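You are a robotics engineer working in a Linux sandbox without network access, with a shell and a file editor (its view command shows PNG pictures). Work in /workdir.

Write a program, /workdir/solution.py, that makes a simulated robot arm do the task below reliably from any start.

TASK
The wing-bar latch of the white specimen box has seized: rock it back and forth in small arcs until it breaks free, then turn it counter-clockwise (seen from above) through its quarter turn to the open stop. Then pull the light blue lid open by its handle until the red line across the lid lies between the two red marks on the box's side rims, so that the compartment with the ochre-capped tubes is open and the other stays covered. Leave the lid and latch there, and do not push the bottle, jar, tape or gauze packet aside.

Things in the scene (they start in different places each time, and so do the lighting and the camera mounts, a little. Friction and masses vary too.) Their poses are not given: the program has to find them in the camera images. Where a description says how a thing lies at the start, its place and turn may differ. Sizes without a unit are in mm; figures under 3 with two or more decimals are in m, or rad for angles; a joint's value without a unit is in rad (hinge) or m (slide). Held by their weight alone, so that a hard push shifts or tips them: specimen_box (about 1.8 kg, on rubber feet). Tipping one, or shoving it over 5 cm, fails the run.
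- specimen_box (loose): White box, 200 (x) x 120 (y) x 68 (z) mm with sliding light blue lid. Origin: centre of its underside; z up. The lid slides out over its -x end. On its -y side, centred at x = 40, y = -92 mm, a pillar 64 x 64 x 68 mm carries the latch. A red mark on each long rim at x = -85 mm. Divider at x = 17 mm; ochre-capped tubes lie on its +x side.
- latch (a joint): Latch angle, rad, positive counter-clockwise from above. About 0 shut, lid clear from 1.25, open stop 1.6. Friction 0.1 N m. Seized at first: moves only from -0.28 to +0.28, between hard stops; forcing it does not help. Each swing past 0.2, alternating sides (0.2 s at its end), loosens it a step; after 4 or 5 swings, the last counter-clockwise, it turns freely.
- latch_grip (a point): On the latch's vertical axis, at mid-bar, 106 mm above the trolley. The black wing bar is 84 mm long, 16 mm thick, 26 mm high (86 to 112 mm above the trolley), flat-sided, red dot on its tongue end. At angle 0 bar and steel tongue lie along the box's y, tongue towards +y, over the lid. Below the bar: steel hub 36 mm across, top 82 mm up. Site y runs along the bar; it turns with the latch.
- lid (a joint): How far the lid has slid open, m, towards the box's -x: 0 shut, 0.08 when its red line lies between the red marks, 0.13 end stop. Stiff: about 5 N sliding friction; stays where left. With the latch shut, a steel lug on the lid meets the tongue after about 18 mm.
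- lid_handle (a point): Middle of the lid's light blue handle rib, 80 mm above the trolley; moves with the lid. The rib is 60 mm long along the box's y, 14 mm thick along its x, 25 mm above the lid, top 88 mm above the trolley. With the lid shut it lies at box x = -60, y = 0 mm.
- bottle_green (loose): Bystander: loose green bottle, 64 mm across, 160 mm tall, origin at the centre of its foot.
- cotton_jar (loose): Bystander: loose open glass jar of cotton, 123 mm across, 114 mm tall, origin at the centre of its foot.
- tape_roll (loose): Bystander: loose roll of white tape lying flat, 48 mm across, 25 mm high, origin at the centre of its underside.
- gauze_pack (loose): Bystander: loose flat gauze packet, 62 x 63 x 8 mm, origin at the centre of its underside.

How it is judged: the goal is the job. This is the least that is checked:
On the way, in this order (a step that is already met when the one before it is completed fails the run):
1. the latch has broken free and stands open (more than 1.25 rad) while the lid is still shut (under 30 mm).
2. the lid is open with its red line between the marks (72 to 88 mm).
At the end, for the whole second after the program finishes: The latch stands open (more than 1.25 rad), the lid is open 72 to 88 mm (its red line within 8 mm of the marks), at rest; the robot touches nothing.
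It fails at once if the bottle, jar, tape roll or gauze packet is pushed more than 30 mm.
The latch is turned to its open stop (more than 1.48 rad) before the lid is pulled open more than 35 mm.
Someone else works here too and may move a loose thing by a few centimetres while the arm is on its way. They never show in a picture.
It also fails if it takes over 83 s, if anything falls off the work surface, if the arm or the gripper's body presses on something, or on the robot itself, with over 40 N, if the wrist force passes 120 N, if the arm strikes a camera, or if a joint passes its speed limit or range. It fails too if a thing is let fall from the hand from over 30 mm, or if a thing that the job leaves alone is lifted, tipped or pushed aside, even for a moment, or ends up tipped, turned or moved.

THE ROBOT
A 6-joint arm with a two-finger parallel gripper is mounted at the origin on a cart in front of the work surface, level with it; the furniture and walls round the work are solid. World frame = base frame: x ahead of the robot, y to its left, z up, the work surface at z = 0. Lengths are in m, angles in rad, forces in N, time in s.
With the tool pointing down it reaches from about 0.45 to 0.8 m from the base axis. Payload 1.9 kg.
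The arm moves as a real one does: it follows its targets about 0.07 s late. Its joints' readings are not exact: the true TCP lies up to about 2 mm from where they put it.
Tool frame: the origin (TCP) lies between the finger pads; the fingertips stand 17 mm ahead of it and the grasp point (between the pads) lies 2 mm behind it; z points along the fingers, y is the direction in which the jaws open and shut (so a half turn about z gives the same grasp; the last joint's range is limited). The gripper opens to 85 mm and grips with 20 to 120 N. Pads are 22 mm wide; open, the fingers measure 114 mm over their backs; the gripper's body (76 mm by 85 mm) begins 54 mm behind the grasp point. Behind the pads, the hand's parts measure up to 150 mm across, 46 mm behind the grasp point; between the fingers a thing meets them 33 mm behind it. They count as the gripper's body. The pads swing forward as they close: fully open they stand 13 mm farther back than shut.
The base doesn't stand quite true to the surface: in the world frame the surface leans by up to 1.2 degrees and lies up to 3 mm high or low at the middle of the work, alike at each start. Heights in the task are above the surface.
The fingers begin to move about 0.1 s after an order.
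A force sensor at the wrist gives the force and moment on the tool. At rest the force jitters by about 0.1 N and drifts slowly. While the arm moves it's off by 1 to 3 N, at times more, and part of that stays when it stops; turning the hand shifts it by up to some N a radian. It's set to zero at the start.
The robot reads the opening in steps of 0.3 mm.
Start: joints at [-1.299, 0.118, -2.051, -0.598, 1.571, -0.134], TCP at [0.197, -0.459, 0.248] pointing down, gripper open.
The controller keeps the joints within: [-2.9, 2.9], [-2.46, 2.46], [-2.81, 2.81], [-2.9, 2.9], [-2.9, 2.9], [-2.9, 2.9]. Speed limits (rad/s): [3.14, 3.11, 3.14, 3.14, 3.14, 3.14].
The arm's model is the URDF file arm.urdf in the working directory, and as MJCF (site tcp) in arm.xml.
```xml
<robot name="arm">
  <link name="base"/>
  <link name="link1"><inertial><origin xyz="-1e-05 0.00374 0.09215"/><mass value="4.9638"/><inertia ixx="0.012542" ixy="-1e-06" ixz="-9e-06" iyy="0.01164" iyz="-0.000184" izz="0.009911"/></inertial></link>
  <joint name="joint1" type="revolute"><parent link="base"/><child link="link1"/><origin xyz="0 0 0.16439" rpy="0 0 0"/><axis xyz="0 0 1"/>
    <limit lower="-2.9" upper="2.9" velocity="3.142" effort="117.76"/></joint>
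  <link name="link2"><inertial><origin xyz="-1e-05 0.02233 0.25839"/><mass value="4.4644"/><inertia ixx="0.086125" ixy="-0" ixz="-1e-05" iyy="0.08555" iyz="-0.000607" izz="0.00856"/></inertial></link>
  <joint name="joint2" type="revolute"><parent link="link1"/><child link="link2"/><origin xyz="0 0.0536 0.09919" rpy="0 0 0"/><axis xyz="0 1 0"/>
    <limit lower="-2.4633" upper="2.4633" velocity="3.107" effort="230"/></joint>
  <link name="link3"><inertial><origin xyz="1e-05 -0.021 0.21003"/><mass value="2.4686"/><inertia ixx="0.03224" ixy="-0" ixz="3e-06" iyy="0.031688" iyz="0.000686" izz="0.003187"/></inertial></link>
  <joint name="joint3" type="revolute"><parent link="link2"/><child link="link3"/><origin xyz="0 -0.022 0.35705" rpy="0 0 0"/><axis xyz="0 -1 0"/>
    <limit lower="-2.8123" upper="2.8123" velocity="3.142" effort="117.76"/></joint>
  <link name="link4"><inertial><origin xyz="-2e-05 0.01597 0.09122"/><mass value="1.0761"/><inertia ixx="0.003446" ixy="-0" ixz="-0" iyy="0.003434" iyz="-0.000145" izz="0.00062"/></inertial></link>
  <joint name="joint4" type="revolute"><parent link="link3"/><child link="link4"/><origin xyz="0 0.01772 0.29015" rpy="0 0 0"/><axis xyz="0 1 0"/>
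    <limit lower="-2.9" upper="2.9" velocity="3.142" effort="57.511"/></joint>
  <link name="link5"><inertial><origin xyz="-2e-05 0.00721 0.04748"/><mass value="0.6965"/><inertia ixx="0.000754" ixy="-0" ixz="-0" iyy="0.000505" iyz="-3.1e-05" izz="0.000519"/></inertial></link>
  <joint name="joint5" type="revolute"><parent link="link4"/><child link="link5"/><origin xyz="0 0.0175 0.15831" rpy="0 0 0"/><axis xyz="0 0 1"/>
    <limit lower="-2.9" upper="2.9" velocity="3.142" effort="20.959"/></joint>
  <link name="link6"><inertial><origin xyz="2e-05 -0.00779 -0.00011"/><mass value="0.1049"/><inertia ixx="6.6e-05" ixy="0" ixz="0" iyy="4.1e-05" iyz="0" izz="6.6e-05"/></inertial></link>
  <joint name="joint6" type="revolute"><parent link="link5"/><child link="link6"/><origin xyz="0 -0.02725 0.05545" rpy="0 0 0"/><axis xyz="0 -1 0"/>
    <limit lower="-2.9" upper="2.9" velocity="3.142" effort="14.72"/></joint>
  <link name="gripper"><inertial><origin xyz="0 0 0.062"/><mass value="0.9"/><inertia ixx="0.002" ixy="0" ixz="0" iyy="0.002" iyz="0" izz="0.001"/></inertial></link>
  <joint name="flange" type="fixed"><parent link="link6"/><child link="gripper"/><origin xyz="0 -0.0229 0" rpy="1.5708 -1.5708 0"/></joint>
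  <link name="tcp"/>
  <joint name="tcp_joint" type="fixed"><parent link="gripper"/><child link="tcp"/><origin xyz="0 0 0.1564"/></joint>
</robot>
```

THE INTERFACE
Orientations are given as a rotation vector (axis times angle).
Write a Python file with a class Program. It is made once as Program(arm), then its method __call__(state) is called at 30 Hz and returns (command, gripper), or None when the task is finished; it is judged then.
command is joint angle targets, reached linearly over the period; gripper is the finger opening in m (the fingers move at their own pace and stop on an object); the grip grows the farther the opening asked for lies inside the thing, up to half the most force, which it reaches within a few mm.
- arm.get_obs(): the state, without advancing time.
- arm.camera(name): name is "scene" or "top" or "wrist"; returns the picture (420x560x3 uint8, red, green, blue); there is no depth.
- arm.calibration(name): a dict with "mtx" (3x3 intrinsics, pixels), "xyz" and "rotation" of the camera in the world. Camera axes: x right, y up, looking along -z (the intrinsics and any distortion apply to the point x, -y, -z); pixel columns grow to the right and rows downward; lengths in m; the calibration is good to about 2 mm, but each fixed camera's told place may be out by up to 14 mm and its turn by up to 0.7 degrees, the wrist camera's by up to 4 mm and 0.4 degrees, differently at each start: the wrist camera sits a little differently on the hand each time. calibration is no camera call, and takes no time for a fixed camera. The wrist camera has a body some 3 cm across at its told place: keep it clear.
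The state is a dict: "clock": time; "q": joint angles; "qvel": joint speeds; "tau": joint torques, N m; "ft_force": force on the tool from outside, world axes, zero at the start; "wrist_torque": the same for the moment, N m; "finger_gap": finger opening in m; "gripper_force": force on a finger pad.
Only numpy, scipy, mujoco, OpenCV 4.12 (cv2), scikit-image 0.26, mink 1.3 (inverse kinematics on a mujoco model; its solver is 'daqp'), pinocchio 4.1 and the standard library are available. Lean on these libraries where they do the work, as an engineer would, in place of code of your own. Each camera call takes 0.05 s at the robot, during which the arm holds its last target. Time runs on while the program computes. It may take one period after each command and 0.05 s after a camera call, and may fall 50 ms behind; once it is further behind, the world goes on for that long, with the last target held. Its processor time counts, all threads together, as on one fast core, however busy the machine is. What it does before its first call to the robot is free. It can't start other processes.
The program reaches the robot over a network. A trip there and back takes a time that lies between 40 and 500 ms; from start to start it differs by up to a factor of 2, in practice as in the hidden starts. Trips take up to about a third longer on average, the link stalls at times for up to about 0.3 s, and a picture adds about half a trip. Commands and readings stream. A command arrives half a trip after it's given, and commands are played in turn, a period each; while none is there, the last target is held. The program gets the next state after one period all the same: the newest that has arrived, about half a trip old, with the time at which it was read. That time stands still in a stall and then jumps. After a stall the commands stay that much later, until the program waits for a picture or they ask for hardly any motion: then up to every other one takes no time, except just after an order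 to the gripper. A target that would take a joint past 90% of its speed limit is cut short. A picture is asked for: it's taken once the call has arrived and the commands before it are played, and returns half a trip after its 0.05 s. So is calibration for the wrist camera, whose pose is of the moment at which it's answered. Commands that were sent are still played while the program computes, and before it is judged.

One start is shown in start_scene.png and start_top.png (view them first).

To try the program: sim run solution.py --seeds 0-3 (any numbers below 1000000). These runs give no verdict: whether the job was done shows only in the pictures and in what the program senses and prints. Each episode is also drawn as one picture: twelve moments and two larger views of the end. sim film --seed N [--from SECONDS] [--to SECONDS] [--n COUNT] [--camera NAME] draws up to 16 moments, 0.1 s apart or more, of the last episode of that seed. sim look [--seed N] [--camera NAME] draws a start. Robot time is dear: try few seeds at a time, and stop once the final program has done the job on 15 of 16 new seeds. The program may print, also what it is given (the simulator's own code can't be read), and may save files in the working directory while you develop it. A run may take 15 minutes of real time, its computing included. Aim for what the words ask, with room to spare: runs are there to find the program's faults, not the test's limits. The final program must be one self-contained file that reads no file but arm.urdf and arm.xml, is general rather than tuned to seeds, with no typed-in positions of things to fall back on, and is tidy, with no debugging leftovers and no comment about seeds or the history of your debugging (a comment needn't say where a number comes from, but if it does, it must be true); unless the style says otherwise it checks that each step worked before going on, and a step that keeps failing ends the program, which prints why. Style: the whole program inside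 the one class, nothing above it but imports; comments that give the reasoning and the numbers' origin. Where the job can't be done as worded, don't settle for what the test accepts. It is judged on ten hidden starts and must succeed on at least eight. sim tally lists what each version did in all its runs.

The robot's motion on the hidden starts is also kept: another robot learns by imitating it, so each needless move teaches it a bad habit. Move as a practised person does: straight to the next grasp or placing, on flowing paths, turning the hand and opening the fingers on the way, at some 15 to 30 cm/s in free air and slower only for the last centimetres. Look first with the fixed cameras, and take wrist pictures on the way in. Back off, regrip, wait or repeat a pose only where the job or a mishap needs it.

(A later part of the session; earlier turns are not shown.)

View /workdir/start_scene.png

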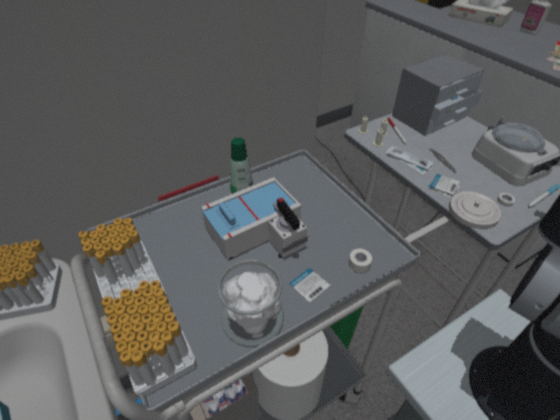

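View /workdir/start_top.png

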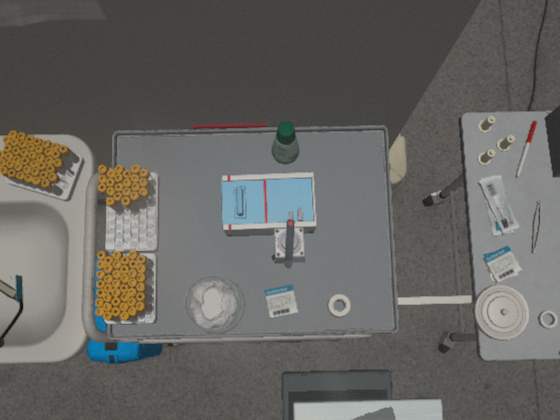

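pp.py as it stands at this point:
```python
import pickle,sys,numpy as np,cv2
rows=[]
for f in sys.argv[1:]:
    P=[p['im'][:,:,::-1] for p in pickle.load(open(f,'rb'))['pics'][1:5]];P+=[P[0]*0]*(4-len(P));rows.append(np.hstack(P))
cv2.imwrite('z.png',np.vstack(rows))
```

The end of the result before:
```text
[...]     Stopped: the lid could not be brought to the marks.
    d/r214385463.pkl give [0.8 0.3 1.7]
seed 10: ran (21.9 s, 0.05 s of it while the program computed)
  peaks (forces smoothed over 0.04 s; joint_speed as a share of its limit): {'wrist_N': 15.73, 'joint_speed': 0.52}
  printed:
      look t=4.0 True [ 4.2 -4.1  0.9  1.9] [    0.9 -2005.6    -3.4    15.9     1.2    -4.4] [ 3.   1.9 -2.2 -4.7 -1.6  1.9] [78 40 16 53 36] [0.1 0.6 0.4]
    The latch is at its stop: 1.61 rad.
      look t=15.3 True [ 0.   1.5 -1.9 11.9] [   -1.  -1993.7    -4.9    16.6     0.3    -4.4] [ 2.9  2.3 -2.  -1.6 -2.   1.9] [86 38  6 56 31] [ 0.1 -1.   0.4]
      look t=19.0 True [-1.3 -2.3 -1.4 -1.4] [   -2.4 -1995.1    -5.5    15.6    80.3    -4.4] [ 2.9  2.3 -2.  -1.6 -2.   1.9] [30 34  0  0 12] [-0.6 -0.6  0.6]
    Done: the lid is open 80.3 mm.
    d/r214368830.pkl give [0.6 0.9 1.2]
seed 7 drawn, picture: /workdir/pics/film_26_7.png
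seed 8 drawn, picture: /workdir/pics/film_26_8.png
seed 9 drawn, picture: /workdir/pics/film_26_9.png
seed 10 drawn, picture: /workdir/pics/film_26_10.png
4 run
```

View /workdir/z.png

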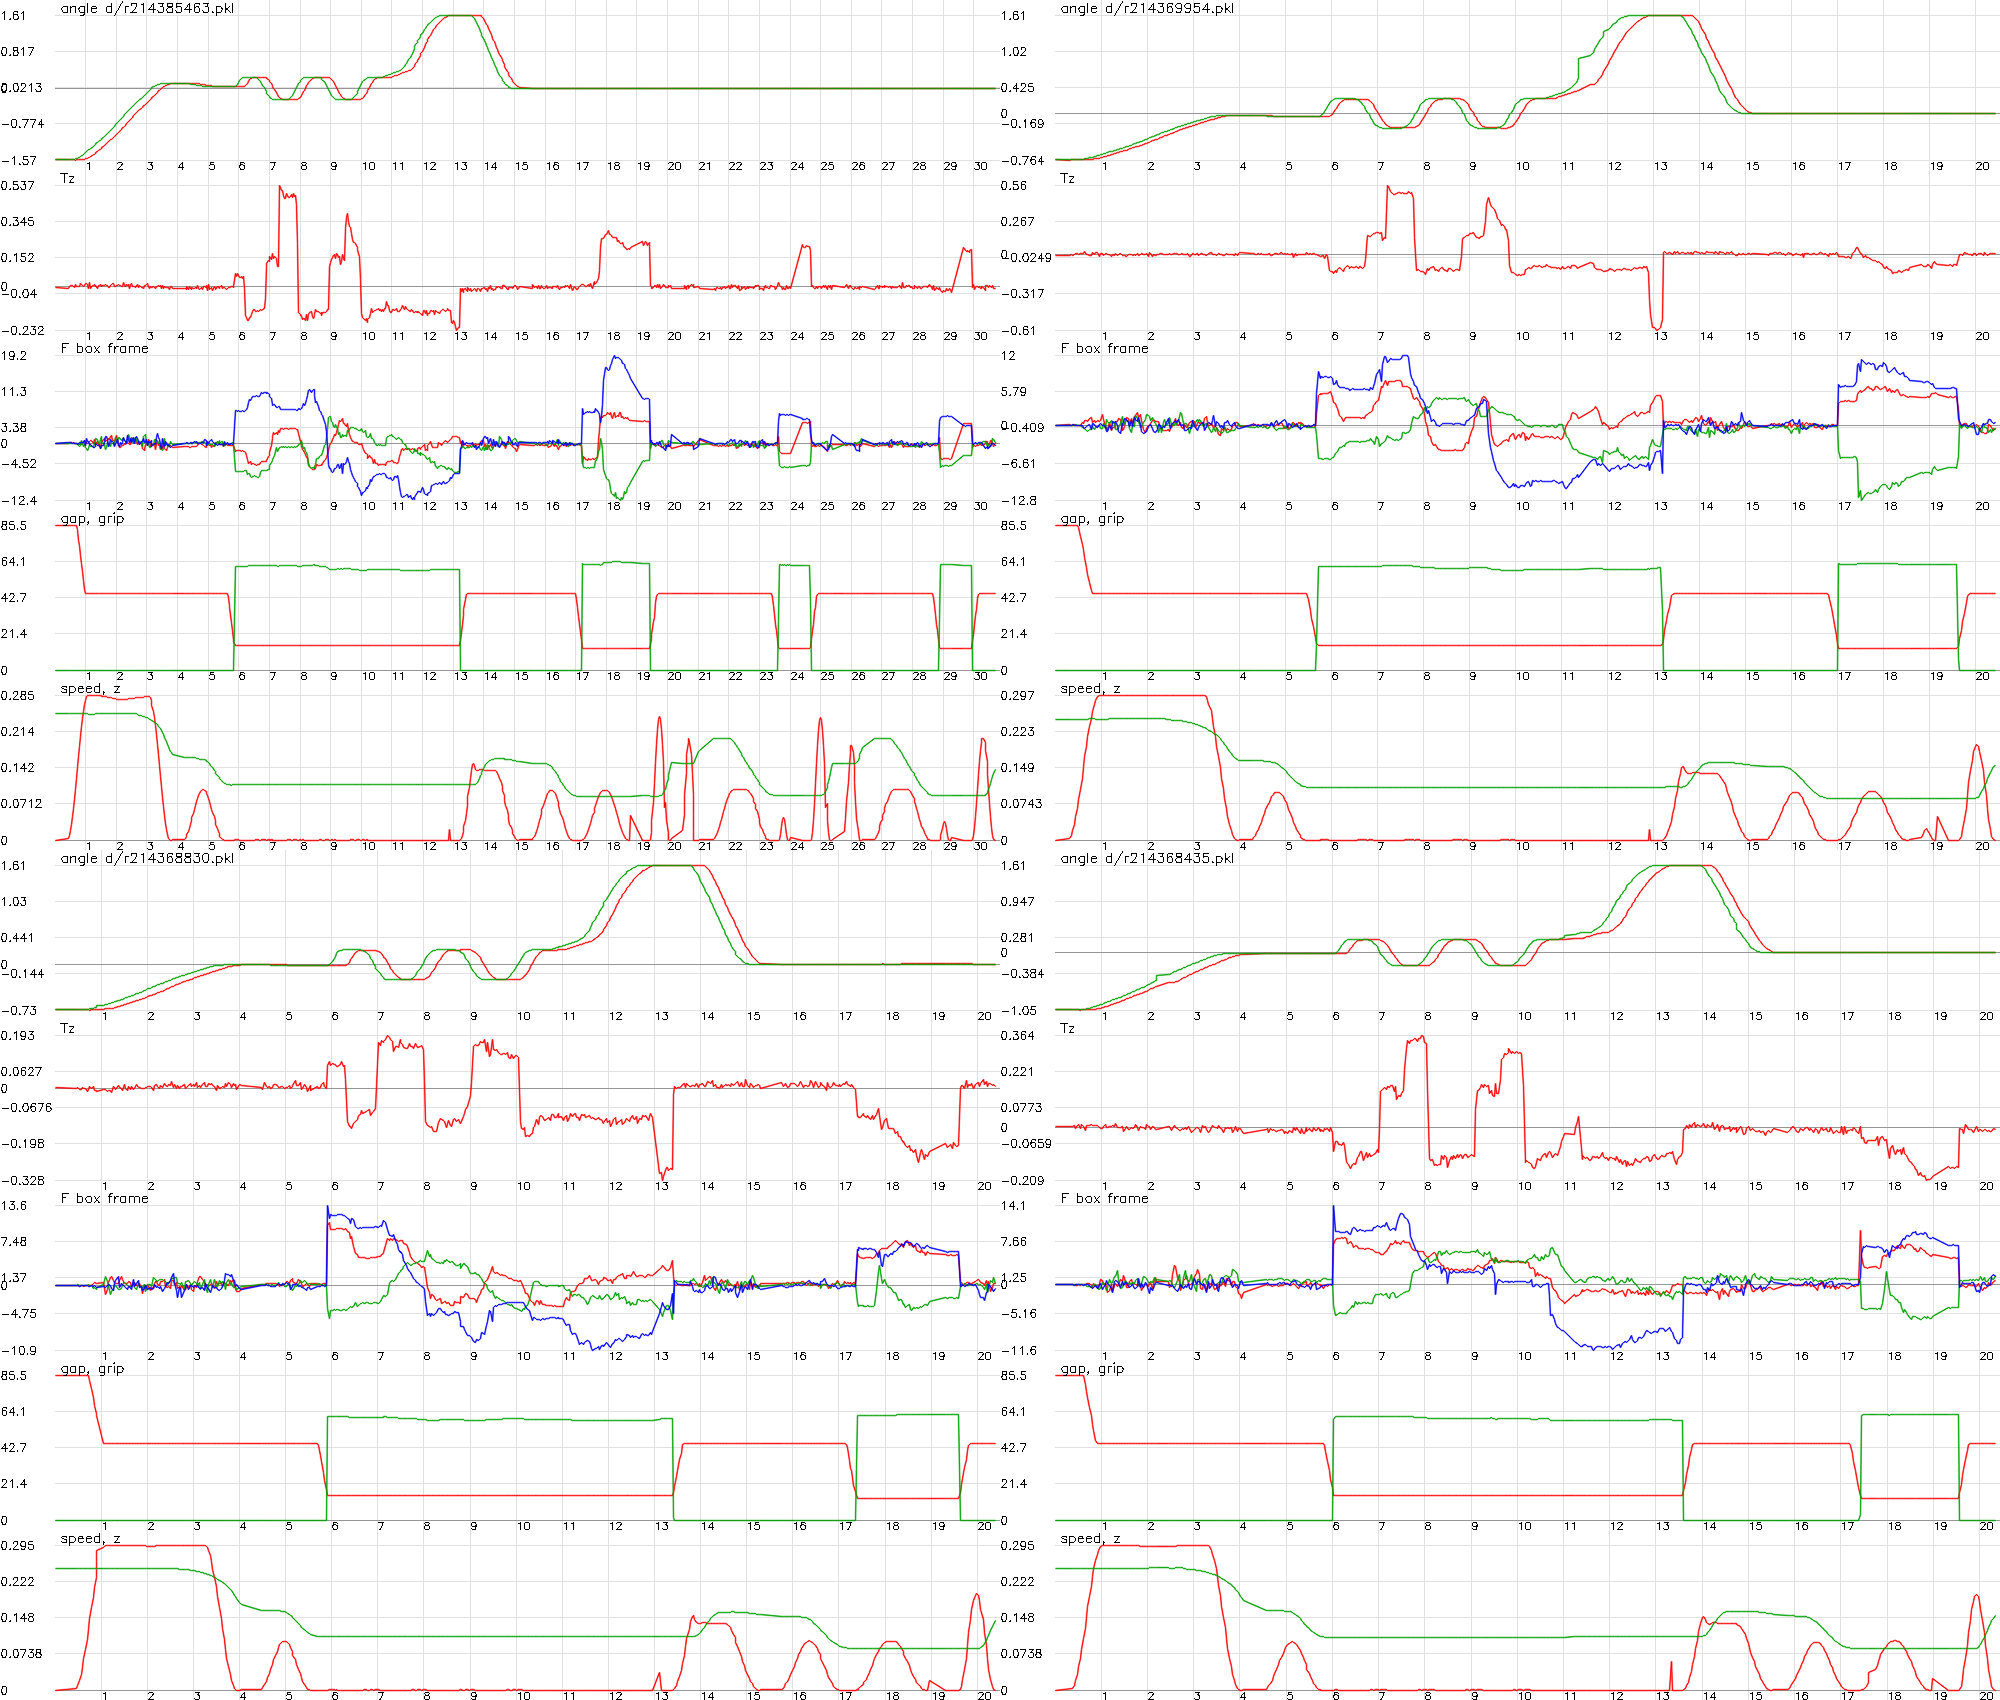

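```bash
cd /workdir; cat > t4.py <<'E'
import pickle,sys,numpy as np
np.set_printoptions(precision=1,suppress=True,linewidth=190)
f,a,b=sys.argv[1],float(sys.argv[2]),float(sys.argv[3])
L=pickle.load(open(f,'rb'))['log'];L=[l for l in L if a<l['clock']<b];bx=L[0]['box'];c,s=np.cos(bx[3]),np.sin(bx[3]);Rb=np.array([[c,-s,0],[s,c,0],[0,0,1]]);o=L[0]['hand'][:3]
for l in L[::int(sys.argv[4])]:print('%.2f'%l['clock'],'cmd',(l['hand'][:3]+l.get('give',0)-o)@Rb*1e3,'meas',(l['tool'][0]-o)@Rb*1e3,'F',l['ft_force']@Rb,'tau',l['tau'],round(l['gripper_force']))
E
python3 t4.py d/r214385463.pkl 16.8 19.6 3; echo; python3 t4.py d/r214228961.pkl 15.8 18.4 3;echo; python3 t4.py d/r214385463.pkl 23.3 24.8 2; echo;  python3 t4.py d/r214385463.pkl 5.6 13.2 8; python3 pp.py d/r214385463.pkl
```

View /workdir/z.png

```text
16.82 cmd [0. 0. 0.] meas [-0.1 -0.2  4.9] F [-0.4  0.  -0.2] tau [ -5.7 -24.7   7.7  -7.1  -0.9  -0.7] 0
16.93 cmd [ 0. -0. -0.] meas [-0.1 -0.1  1.5] F [-0.4 -0.4 -0.6] tau [ -5.7 -24.8   7.6  -7.1  -0.9  -0.7] 0
17.02 cmd [ 0. -0. -0.] meas [-0.  -0.   0.2] F [-0.3 -0.3 -0.4] tau [ -5.7 -23.7   7.4  -7.1  -0.9  -0.7] 0
17.09 cmd [ 0. -0. -0.] meas [-0.   0.1  0.1] F [-0.3 -0.3 -0.2] tau [ -5.7 -22.6   7.2  -7.1  -0.9  -0.7] 0
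17.23 cmd [-0.  0. -0.] meas [-0.1  0.2  0.3] F [-4.5 -4.2  7.6] tau [ -5.7 -23.3   7.1  -6.8  -0.9  -0.7] 63
17.32 cmd [-0.4 -0.   0. ] meas [-0.   0.2  0.3] F [-3.6 -5.4  6.6] tau [ -5.8 -23.3   7.1  -6.7  -0.9  -0.7] 62
17.42 cmd [-1.9 -0.1  0.1] meas [-0.   0.2  0.3] F [-3.5 -5.3  6.7] tau [ -5.7 -23.3   7.1  -6.7  -0.9  -0.7] 62
17.52 cmd [-5.2 -0.1  0.1] meas [-0.   0.2  0.3] F [-3.6 -5.3  6.7] tau [ -5.6 -23.4   7.1  -6.7  -1.   -0.7] 62
17.62 cmd [-10.6  -0.1   0.2] meas [-0.   0.2  0.3] F [-3.6 -5.   6.7] tau [ -3.  -24.7   6.6  -6.8  -0.9  -0.4] 62
17.71 cmd [-18.1  -0.2   0.2] meas [-0.   0.2  0.3] F [-3.1 -3.   7.1] tau [  3.4 -26.5   6.   -6.4  -0.9   0.5] 62
17.82 cmd [-27.   -0.2   0.3] meas [-0.3  0.1  0.3] F [5.3 0.9 4.4] tau [ 11.2 -30.2   4.2  -5.7   0.2   0.9] 62
17.93 cmd [-36.7  -0.2   0.3] meas [-4.1  0.2  0.1] F [ 5.9 -5.7 13.7] tau [ 11.6 -34.4   3.5  -5.1   0.3   1.1] 63
18.03 cmd [-46.5  -0.2   0.4] meas [-11.5   0.2   0.1] F [ 6.5 -8.  16.1] tau [ 11.6 -32.1   3.9  -5.1   0.7   1.1] 63
18.12 cmd [-55.8  -0.3   0.6] meas [-19.6   0.2   0.1] F [  6.6 -10.2  17. ] tau [ 11.2 -31.7   4.3  -5.3   0.7   1.1] 64
18.23 cmd [-63.8  -0.4   0.7] meas [-29.3   0.1   0.1] F [  6.1 -11.2  18.7] tau [ 10.8 -31.3   4.8  -5.4   0.9   1. ] 64
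18.32 cmd [-69.9  -0.5   0.8] meas [-39.1   0.1   0.2] F [  5.7 -12.1  18.7] tau [ 10.4 -31.1   5.1  -5.6   1.    1. ] 64
18.43 cmd [-73.9  -0.5   1. ] meas [-48.5   0.    0.2] F [  6.6 -12.4  18.5] tau [  9.6 -31.3   5.3  -5.6   1.1   0.9] 64
18.52 cmd [-76.   -0.6   1.1] meas [-56.8  -0.1   0.2] F [  5.8 -12.3  17.4] tau [  8.8 -31.6   5.4  -5.7   1.1   0.9] 64
18.62 cmd [-76.7  -0.7   1.2] meas [-63.1  -0.1   0.3] F [  5.4 -11.   16.3] tau [  8.1 -32.2   5.5  -5.5   1.2   0.9] 63
18.73 cmd [-76.7  -0.8   1.4] meas [-67.4  -0.2   0.3] F [ 5.2 -9.5 15.1] tau [  7.8 -32.9   5.5  -5.4   1.3   0.9] 63
19.18 cmd [-76.7  -0.8   1.4] meas [-70.4  -0.3   0.4] F [ 4.7 -4.1  9.6] tau [  8.  -35.    5.1  -5.    1.3   0.9] 63
19.27 cmd [-76.7  -0.8   1.4] meas [-70.4  -0.3   0.4] F [ 4.6 -3.9  9.6] tau [  8.  -35.    5.1  -5.    1.3   0.9] 63
19.38 cmd [-76.7  -0.8   1.4] meas [-70.4  -0.3   0.4] F [ 4.7 -3.8  9.6] tau [  8.  -35.4   4.9  -5.    1.3   0.9] 63
19.48 cmd [-76.7  -0.8   2. ] meas [-70.8  -0.6   0.2] F [-0.2  0.1  0.6] tau [  6.3 -36.2   6.8  -4.8   1.    0.8] 0
19.56 cmd [-76.7  -0.8   9.4] meas [-72.3  -1.   -0.2] F [-0.3 -0.6 -0.2] tau [  5.7 -40.2   7.5  -4.1   0.8   0.7] 0

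15.82 cmd [0. 0. 0.] meas [-0.  -0.1  1.5] F [-0.5 -0.3  0.3] tau [  5.6 -24.9   7.6  -7.1  -0.9   0.7] 0
15.89 cmd [0. 0. 0.] meas [-0.  -0.1  0.4] F [-0.4 -0.2 -0.1] tau [  5.6 -24.3   7.4  -7.1  -0.9   0.7] 0
16.01 cmd [0. 0. 0.] meas [0.  0.1 0.1] F [-0.5 -0.3 -0. ] tau [  5.6 -22.9   7.2  -7.1  -0.9   0.7] 0
16.12 cmd [-0.  0.  0.] meas [0.5 0.1 0.2] F [-0.3  0.2  4.6] tau [  5.7 -23.4   7.1  -6.6   0.1   0.7] 31
16.20 cmd [-0.4  0.   0. ] meas [0.5 0.2 0.3] F [ 0.3 -3.7  4.8] tau [  5.6 -23.4   7.   -6.3  -0.1   0.6] 62
16.32 cmd [-1.9  0.   0. ] meas [0.5 0.2 0.3] F [-0.1 -3.6  5. ] tau [  5.6 -23.5   7.   -6.1  -0.    0.6] 62
16.42 cmd [-5.2  0.   0. ] meas [0.5 0.2 0.3] F [-0.  -3.5  5. ] tau [  5.9 -23.5   6.9  -6.1  -0.1   0.7] 62
16.49 cmd [-10.7   0.    0. ] meas [0.5 0.2 0.3] F [ 0.4 -3.6  4.9] tau [  7.1 -23.8   6.6  -6.1  -0.1   0.8] 62
16.62 cmd [-18.2   0.    0. ] meas [-0.2  0.2  0.3] F [ 4.8 -3.   6.9] tau [ 10.6 -25.5   5.3  -6.4   0.2   0.9] 62
16.72 cmd [-27.1   0.    0. ] meas [-2.9  0.2  0.2] F [ 5.2 -7.6 12.9] tau [ 11.3 -27.9   5.1  -5.8   0.4   0.9] 63
16.82 cmd [-36.9   0.    0. ] meas [-8.3  0.4  0. ] F [  6.  -15.4  23.6] tau [ 12.  -30.8   4.5  -5.2   0.8   0.8] 65
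16.92 cmd [-46.6   0.    0. ] meas [-14.8   0.4   0. ] F [  6.3 -17.1  23.1] tau [ 12.2 -28.8   4.9  -5.4   0.9   0.9] 65
17.02 cmd [-56.   0.   0.] meas [-23.7   0.3   0. ] F [  6.3 -17.4  24.4] tau [ 11.7 -28.5   5.2  -5.4   1.1   0.8] 65
17.09 cmd [-64.    0.    0.1] meas [-31.    0.3   0.1] F [  6.8 -18.3  25. ] tau [ 11.2 -28.2   5.4  -5.5   1.1   0.8] 65
17.22 cmd [-70.2   0.    0.1] meas [-43.3   0.3   0.1] F [  6.  -19.7  26.5] tau [ 10.7 -27.8   5.6  -5.5   1.3   0.8] 65
17.31 cmd [-74.2   0.    0.1] meas [-50.6   0.3   0.1] F [  6.  -19.9  26.1] tau [  9.1 -27.4   5.8  -5.6   1.3   0.6] 65
17.41 cmd [-76.3   0.    0.1] meas [-57.    0.3   0.1] F [  6.8 -20.5  27.5] tau [ 10.9 -27.5   5.8  -5.6   1.4   0.7] 65
17.52 cmd [-76.9   0.    0.1] meas [-64.9   0.3   0.1] F [  5.8 -21.2  27.3] tau [  8.6 -27.3   6.   -5.6   1.5   0.6] 65
17.62 cmd [-77.    0.    0.1] meas [-70.2   0.3   0.1] F [  5.2 -17.1  25.4] tau [  8.1 -27.    6.4  -5.3   1.5   0.6] 65
18.04 cmd [-77.    0.    0.1] meas [-74.8   0.3   0.1] F [  4.5 -15.7  24.9] tau [  8.2 -26.8   6.7  -5.2   1.6   0.6] 65
18.14 cmd [-77.    0.    0.1] meas [-74.8   0.3   0.1] F [  4.6 -15.8  24.9] tau [  8.2 -26.9   6.7  -5.2   1.6   0.6] 65
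18.25 cmd [-77.    0.    0.1] meas [-74.8   0.3   0.1] F [  4.6 -15.7  24.8] tau [  8.2 -26.8   6.7  -5.2   1.6   0.6] 65
18.34 cmd [-77.    0.    0.1] meas [-74.9   0.2  -0.1] F [-1.1  1.   1.3] tau [  8.2 -26.9   6.7  -5.2   1.5   0.6] 0

23.32 cmd [0. 0. 0.] meas [-0.1 -0.1  2.4] F [-0.4 -0.2 -0.5] tau [ -5.8 -24.3   7.6  -7.1   0.8  -0.7] 0
23.39 cmd [0. 0. 0.] meas [-0.1 -0.1  1. ] F [-0.3 -0.1 -0.4] tau [ -5.8 -24.    7.5  -7.1   0.8  -0.7] 0
23.46 cmd [0. 0. 0.] meas [-0.1 -0.   0.3] F [-0.6 -0.3 -0.2] tau [ -5.8 -23.3   7.3  -7.1   0.7  -0.7] 0
23.53 cmd [0. 0. 0.] meas [-0.1  0.1  0.1] F [-0.4  0.  -0. ] tau [ -5.8 -22.2   7.2  -7.1   0.7  -0.7] 0
23.59 cmd [0. 0. 0.] meas [-0.1  0.1  0.2] F [-0.6 -0.1 -0. ] tau [ -5.8 -22.6   7.2  -7.1   0.7  -0.7] 0
23.66 cmd [-0.  0.  0.] meas [-0.2  0.2  0.3] F [-1.8 -4.9  6.4] tau [ -5.8 -22.6   7.1  -6.6   0.4  -0.7] 62
23.73 cmd [-1.3 -0.   0. ] meas [-0.2  0.2  0.3] F [-2.3 -5.2  6.2] tau [ -5.8 -22.5   7.1  -6.7   0.3  -0.7] 62
23.79 cmd [-4.1 -0.   0.1] meas [-0.2  0.2  0.3] F [-2.4 -5.3  6.2] tau [ -5.8 -22.5   7.1  -6.7   0.3  -0.7] 62
23.86 cmd [-6.3 -0.1  0.1] meas [-0.2  0.2  0.3] F [-2.3 -5.3  6. ] tau [ -5.8 -22.5   7.1  -6.7   0.3  -0.7] 62
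23.93 cmd [-6.7 -0.1  0.1] meas [-0.2  0.2  0.3] F [-2.4 -5.3  6.1] tau [ -5.2 -22.6   7.1  -6.7   0.3  -0.7] 62
23.99 cmd [-6.7 -0.1  0.1] meas [-0.2  0.2  0.3] F [-2.3 -5.2  6.2] tau [  0.8 -22.9   7.   -6.7   0.4  -0.1] 62
24.39 cmd [-6.7 -0.1  0.1] meas [-1.9  0.2  0.3] F [ 4.4 -5.   5.3] tau [  7.2 -23.8   6.7  -6.6   0.4   0.9] 62
24.46 cmd [-6.7 -0.1  0.1] meas [-1.9  0.2  0.3] F [ 4.4 -5.   5.2] tau [  7.2 -23.9   6.7  -6.6   0.4   0.9] 62
24.54 cmd [-6.7 -0.1  0.1] meas [-1.9  0.2  0.3] F [ 4.4 -5.1  5.3] tau [  7.2 -23.8   6.7  -6.6   0.4   0.9] 62
24.60 cmd [-6.7 -0.1  0.1] meas [-1.9  0.2  0.3] F [ 4.4 -5.   5.2] tau [  7.2 -24.    6.7  -6.6   0.4   0.9] 62
24.66 cmd [-6.7 -0.1  0.1] meas [-1.9  0.2  0.3] F [ 4.7 -4.2  2. ] tau [  7.2 -24.    6.7  -6.6   0.4   0.9] 41
24.73 cmd [-6.7 -0.1  0.7] meas [-2.5  0.1  0.1] F [-0.7  0.  -0.1] tau [  6.2 -24.2   7.4  -6.4   0.3   0.6] 0

5.62 cmd [0. 0. 0.] meas [ 0.  -0.1  1. ] F [-0.5 -0.2  0.1] tau [ -5.5 -20.3   6.7  -7.    1.    0.7] 0
5.90 cmd [-0. -0. -0.] meas [0.2 0.2 0.5] F [-1.8 -6.1  7.2] tau [ -5.1 -17.1   6.5  -6.6   1.    0.7] 61
6.16 cmd [-0.  -0.1  0.1] meas [0.2 0.2 0.5] F [-1.8 -6.2  6.9] tau [ -5.1 -17.2   6.5  -6.6   1.    0.1] 61
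6.41 cmd [-0.1 -0.2  0.3] meas [0.1 0.2 0.5] F [-4.6 -7.4  9.7] tau [ -5.2 -18.9   6.3  -6.4   0.8   1.3] 62
6.68 cmd [-0.1 -0.3  0.5] meas [0.1 0.2 0.5] F [-4.6 -7.4 10.2] tau [ -5.3 -21.    5.8  -6.2   0.8  -0.8] 62
6.96 cmd [-0.2 -0.4  0.7] meas [0.1 0.1 0.5] F [-2.9 -5.8 10.8] tau [ -5.2 -23.5   5.2  -5.9   0.9   2.3] 62
7.22 cmd [-0.2 -0.5  0.8] meas [0.3 0.1 0.5] F [ 2.3 -1.   7.7] tau [ -4.5 -26.    4.7  -5.6   0.8   0.6] 61
7.49 cmd [-0.1 -0.5  1. ] meas [0.4 0.1 0.5] F [ 3.1 -0.9  7.3] tau [ -4.7 -27.8   4.5  -5.2   0.9   1.1] 61
7.75 cmd [-0.  -0.5  1.1] meas [0.4 0.1 0.5] F [ 3.1 -0.9  7.3] tau [ -4.9 -28.9   4.7  -4.8   0.8   1.2] 61
8.02 cmd [ 0.  -0.5  1.2] meas [0.4 0.1 0.5] F [ 0.3 -0.   7.3] tau [ -4.7 -30.    4.9  -4.5   0.9  -2.5] 61
8.29 cmd [ 0.  -0.5  1.4] meas [0.2 0.1 0.5] F [-4.5 -4.9 11.4] tau [ -4.9 -31.1   5.1  -4.1   0.5  -0.2] 62
8.55 cmd [-0.1 -0.6  1.6] meas [0.1 0.1 0.5] F [-4.8 -3.4  9. ] tau [ -4.8 -31.8   5.6  -3.7   0.4  -0.8] 61
8.82 cmd [-0.1 -0.7  1.7] meas [0.1 0.  0.5] F [-3.6 -0.3  4.1] tau [ -4.7 -33.5   5.4  -3.3   0.4  -0.8] 61
9.09 cmd [-0.1 -0.6  1.7] meas [-0.  -0.3  0.6] F [ 1.2  3.5 -6.2] tau [ -4.3 -37.9   5.9  -1.9   0.1   2.5] 59
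9.36 cmd [-0.1 -0.6  1.6] meas [ 0.1 -0.4  0.6] F [ 4.8  1.2 -4.6] tau [ -4.2 -37.    6.3  -1.9   0.1  -0.1] 60
9.62 cmd [-0.  -0.5  1.5] meas [ 0.  -0.6  0.6] F [ 1.8  2.9 -4.6] tau [ -3.3 -37.9   6.8  -1.9  -0.2   1. ] 60
9.89 cmd [ 0.  -0.5  1.4] meas [-0.2 -0.9  0.7] F [-0.1  2.9 -9.4] tau [ -2.3 -40.3   7.9  -3.   -0.8   0.8] 59
10.16 cmd [ 0.  -0.4  1.3] meas [-0.2 -1.   0.7] F [-2.4  1.5 -9.7] tau [ -1.9 -40.3   8.6  -3.5  -1.1  -2.4] 59
10.43 cmd [-0.  -0.4  1.1] meas [-0.3 -1.   0.7] F [-3.6  0.2 -7.3] tau [ -1.8 -38.4   9.   -3.8  -1.1   0.2] 59
10.68 cmd [-0.1 -0.4  1. ] meas [-0.3 -1.   0.7] F [-4.6 -0.5 -6.7] tau [ -0.9 -36.7  10.2  -5.1  -1.5  -0.8] 59
10.95 cmd [-0.1 -0.4  0.9] meas [-0.2 -1.1  0.7] F [-4.1  1.6 -7.6] tau [  0.4 -34.2  11.6  -6.9  -1.8  -1.5] 59
11.22 cmd [-0.2 -0.4  0.8] meas [-0.  -1.1  0.7] F [-4.   1.1 -7.9] tau [  2.  -30.6  12.9  -9.1  -1.7  -0.9] 59
11.49 cmd [-0.2 -0.3  0.6] meas [ 0.3 -1.   0.9] F [ -1.5  -1.1 -11.2] tau [  3.9 -26.   14.2  -9.8  -0.9  -1.2] 59
11.75 cmd [-0.2 -0.4  0.4] meas [ 0.4 -0.9  1. ] F [ -1.4  -1.2 -11.8] tau [  4.2 -23.7  14.3  -9.9  -0.9  -1.9] 59
12.02 cmd [-0.2 -0.4  0.3] meas [ 0.5 -0.8  1.2] F [ -0.6  -2.4 -10.1] tau [  4.1 -22.   13.9 -10.   -0.8  -1.5] 59
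12.29 cmd [-0.2 -0.4  0.1] meas [ 0.7 -0.8  1.2] F [-0.4 -4.3 -9.3] tau [  4.1 -22.1  13.6  -9.9  -0.5  -1. ] 59
12.56 cmd [-0.2 -0.5 -0.1] meas [ 0.8 -0.7  1.2] F [-0.1 -5.  -8.7] tau [  4.  -21.5  13.1  -9.8  -0.4  -0.8] 59
12.81 cmd [-0.2 -0.6 -0.2] meas [ 0.9 -0.6  1.2] F [ 0.2 -5.8 -8.6] tau [  3.9 -21.4  12.5  -9.7  -0.4  -0.6] 59
13.09 cmd [-0.2 -0.6 -0.2] meas [ 1.  -0.5  0.7] F [ 1.3 -6.3 -6.7] tau [  4.9 -20.8  11.4  -9.3   0.4  -0.9] 60
```

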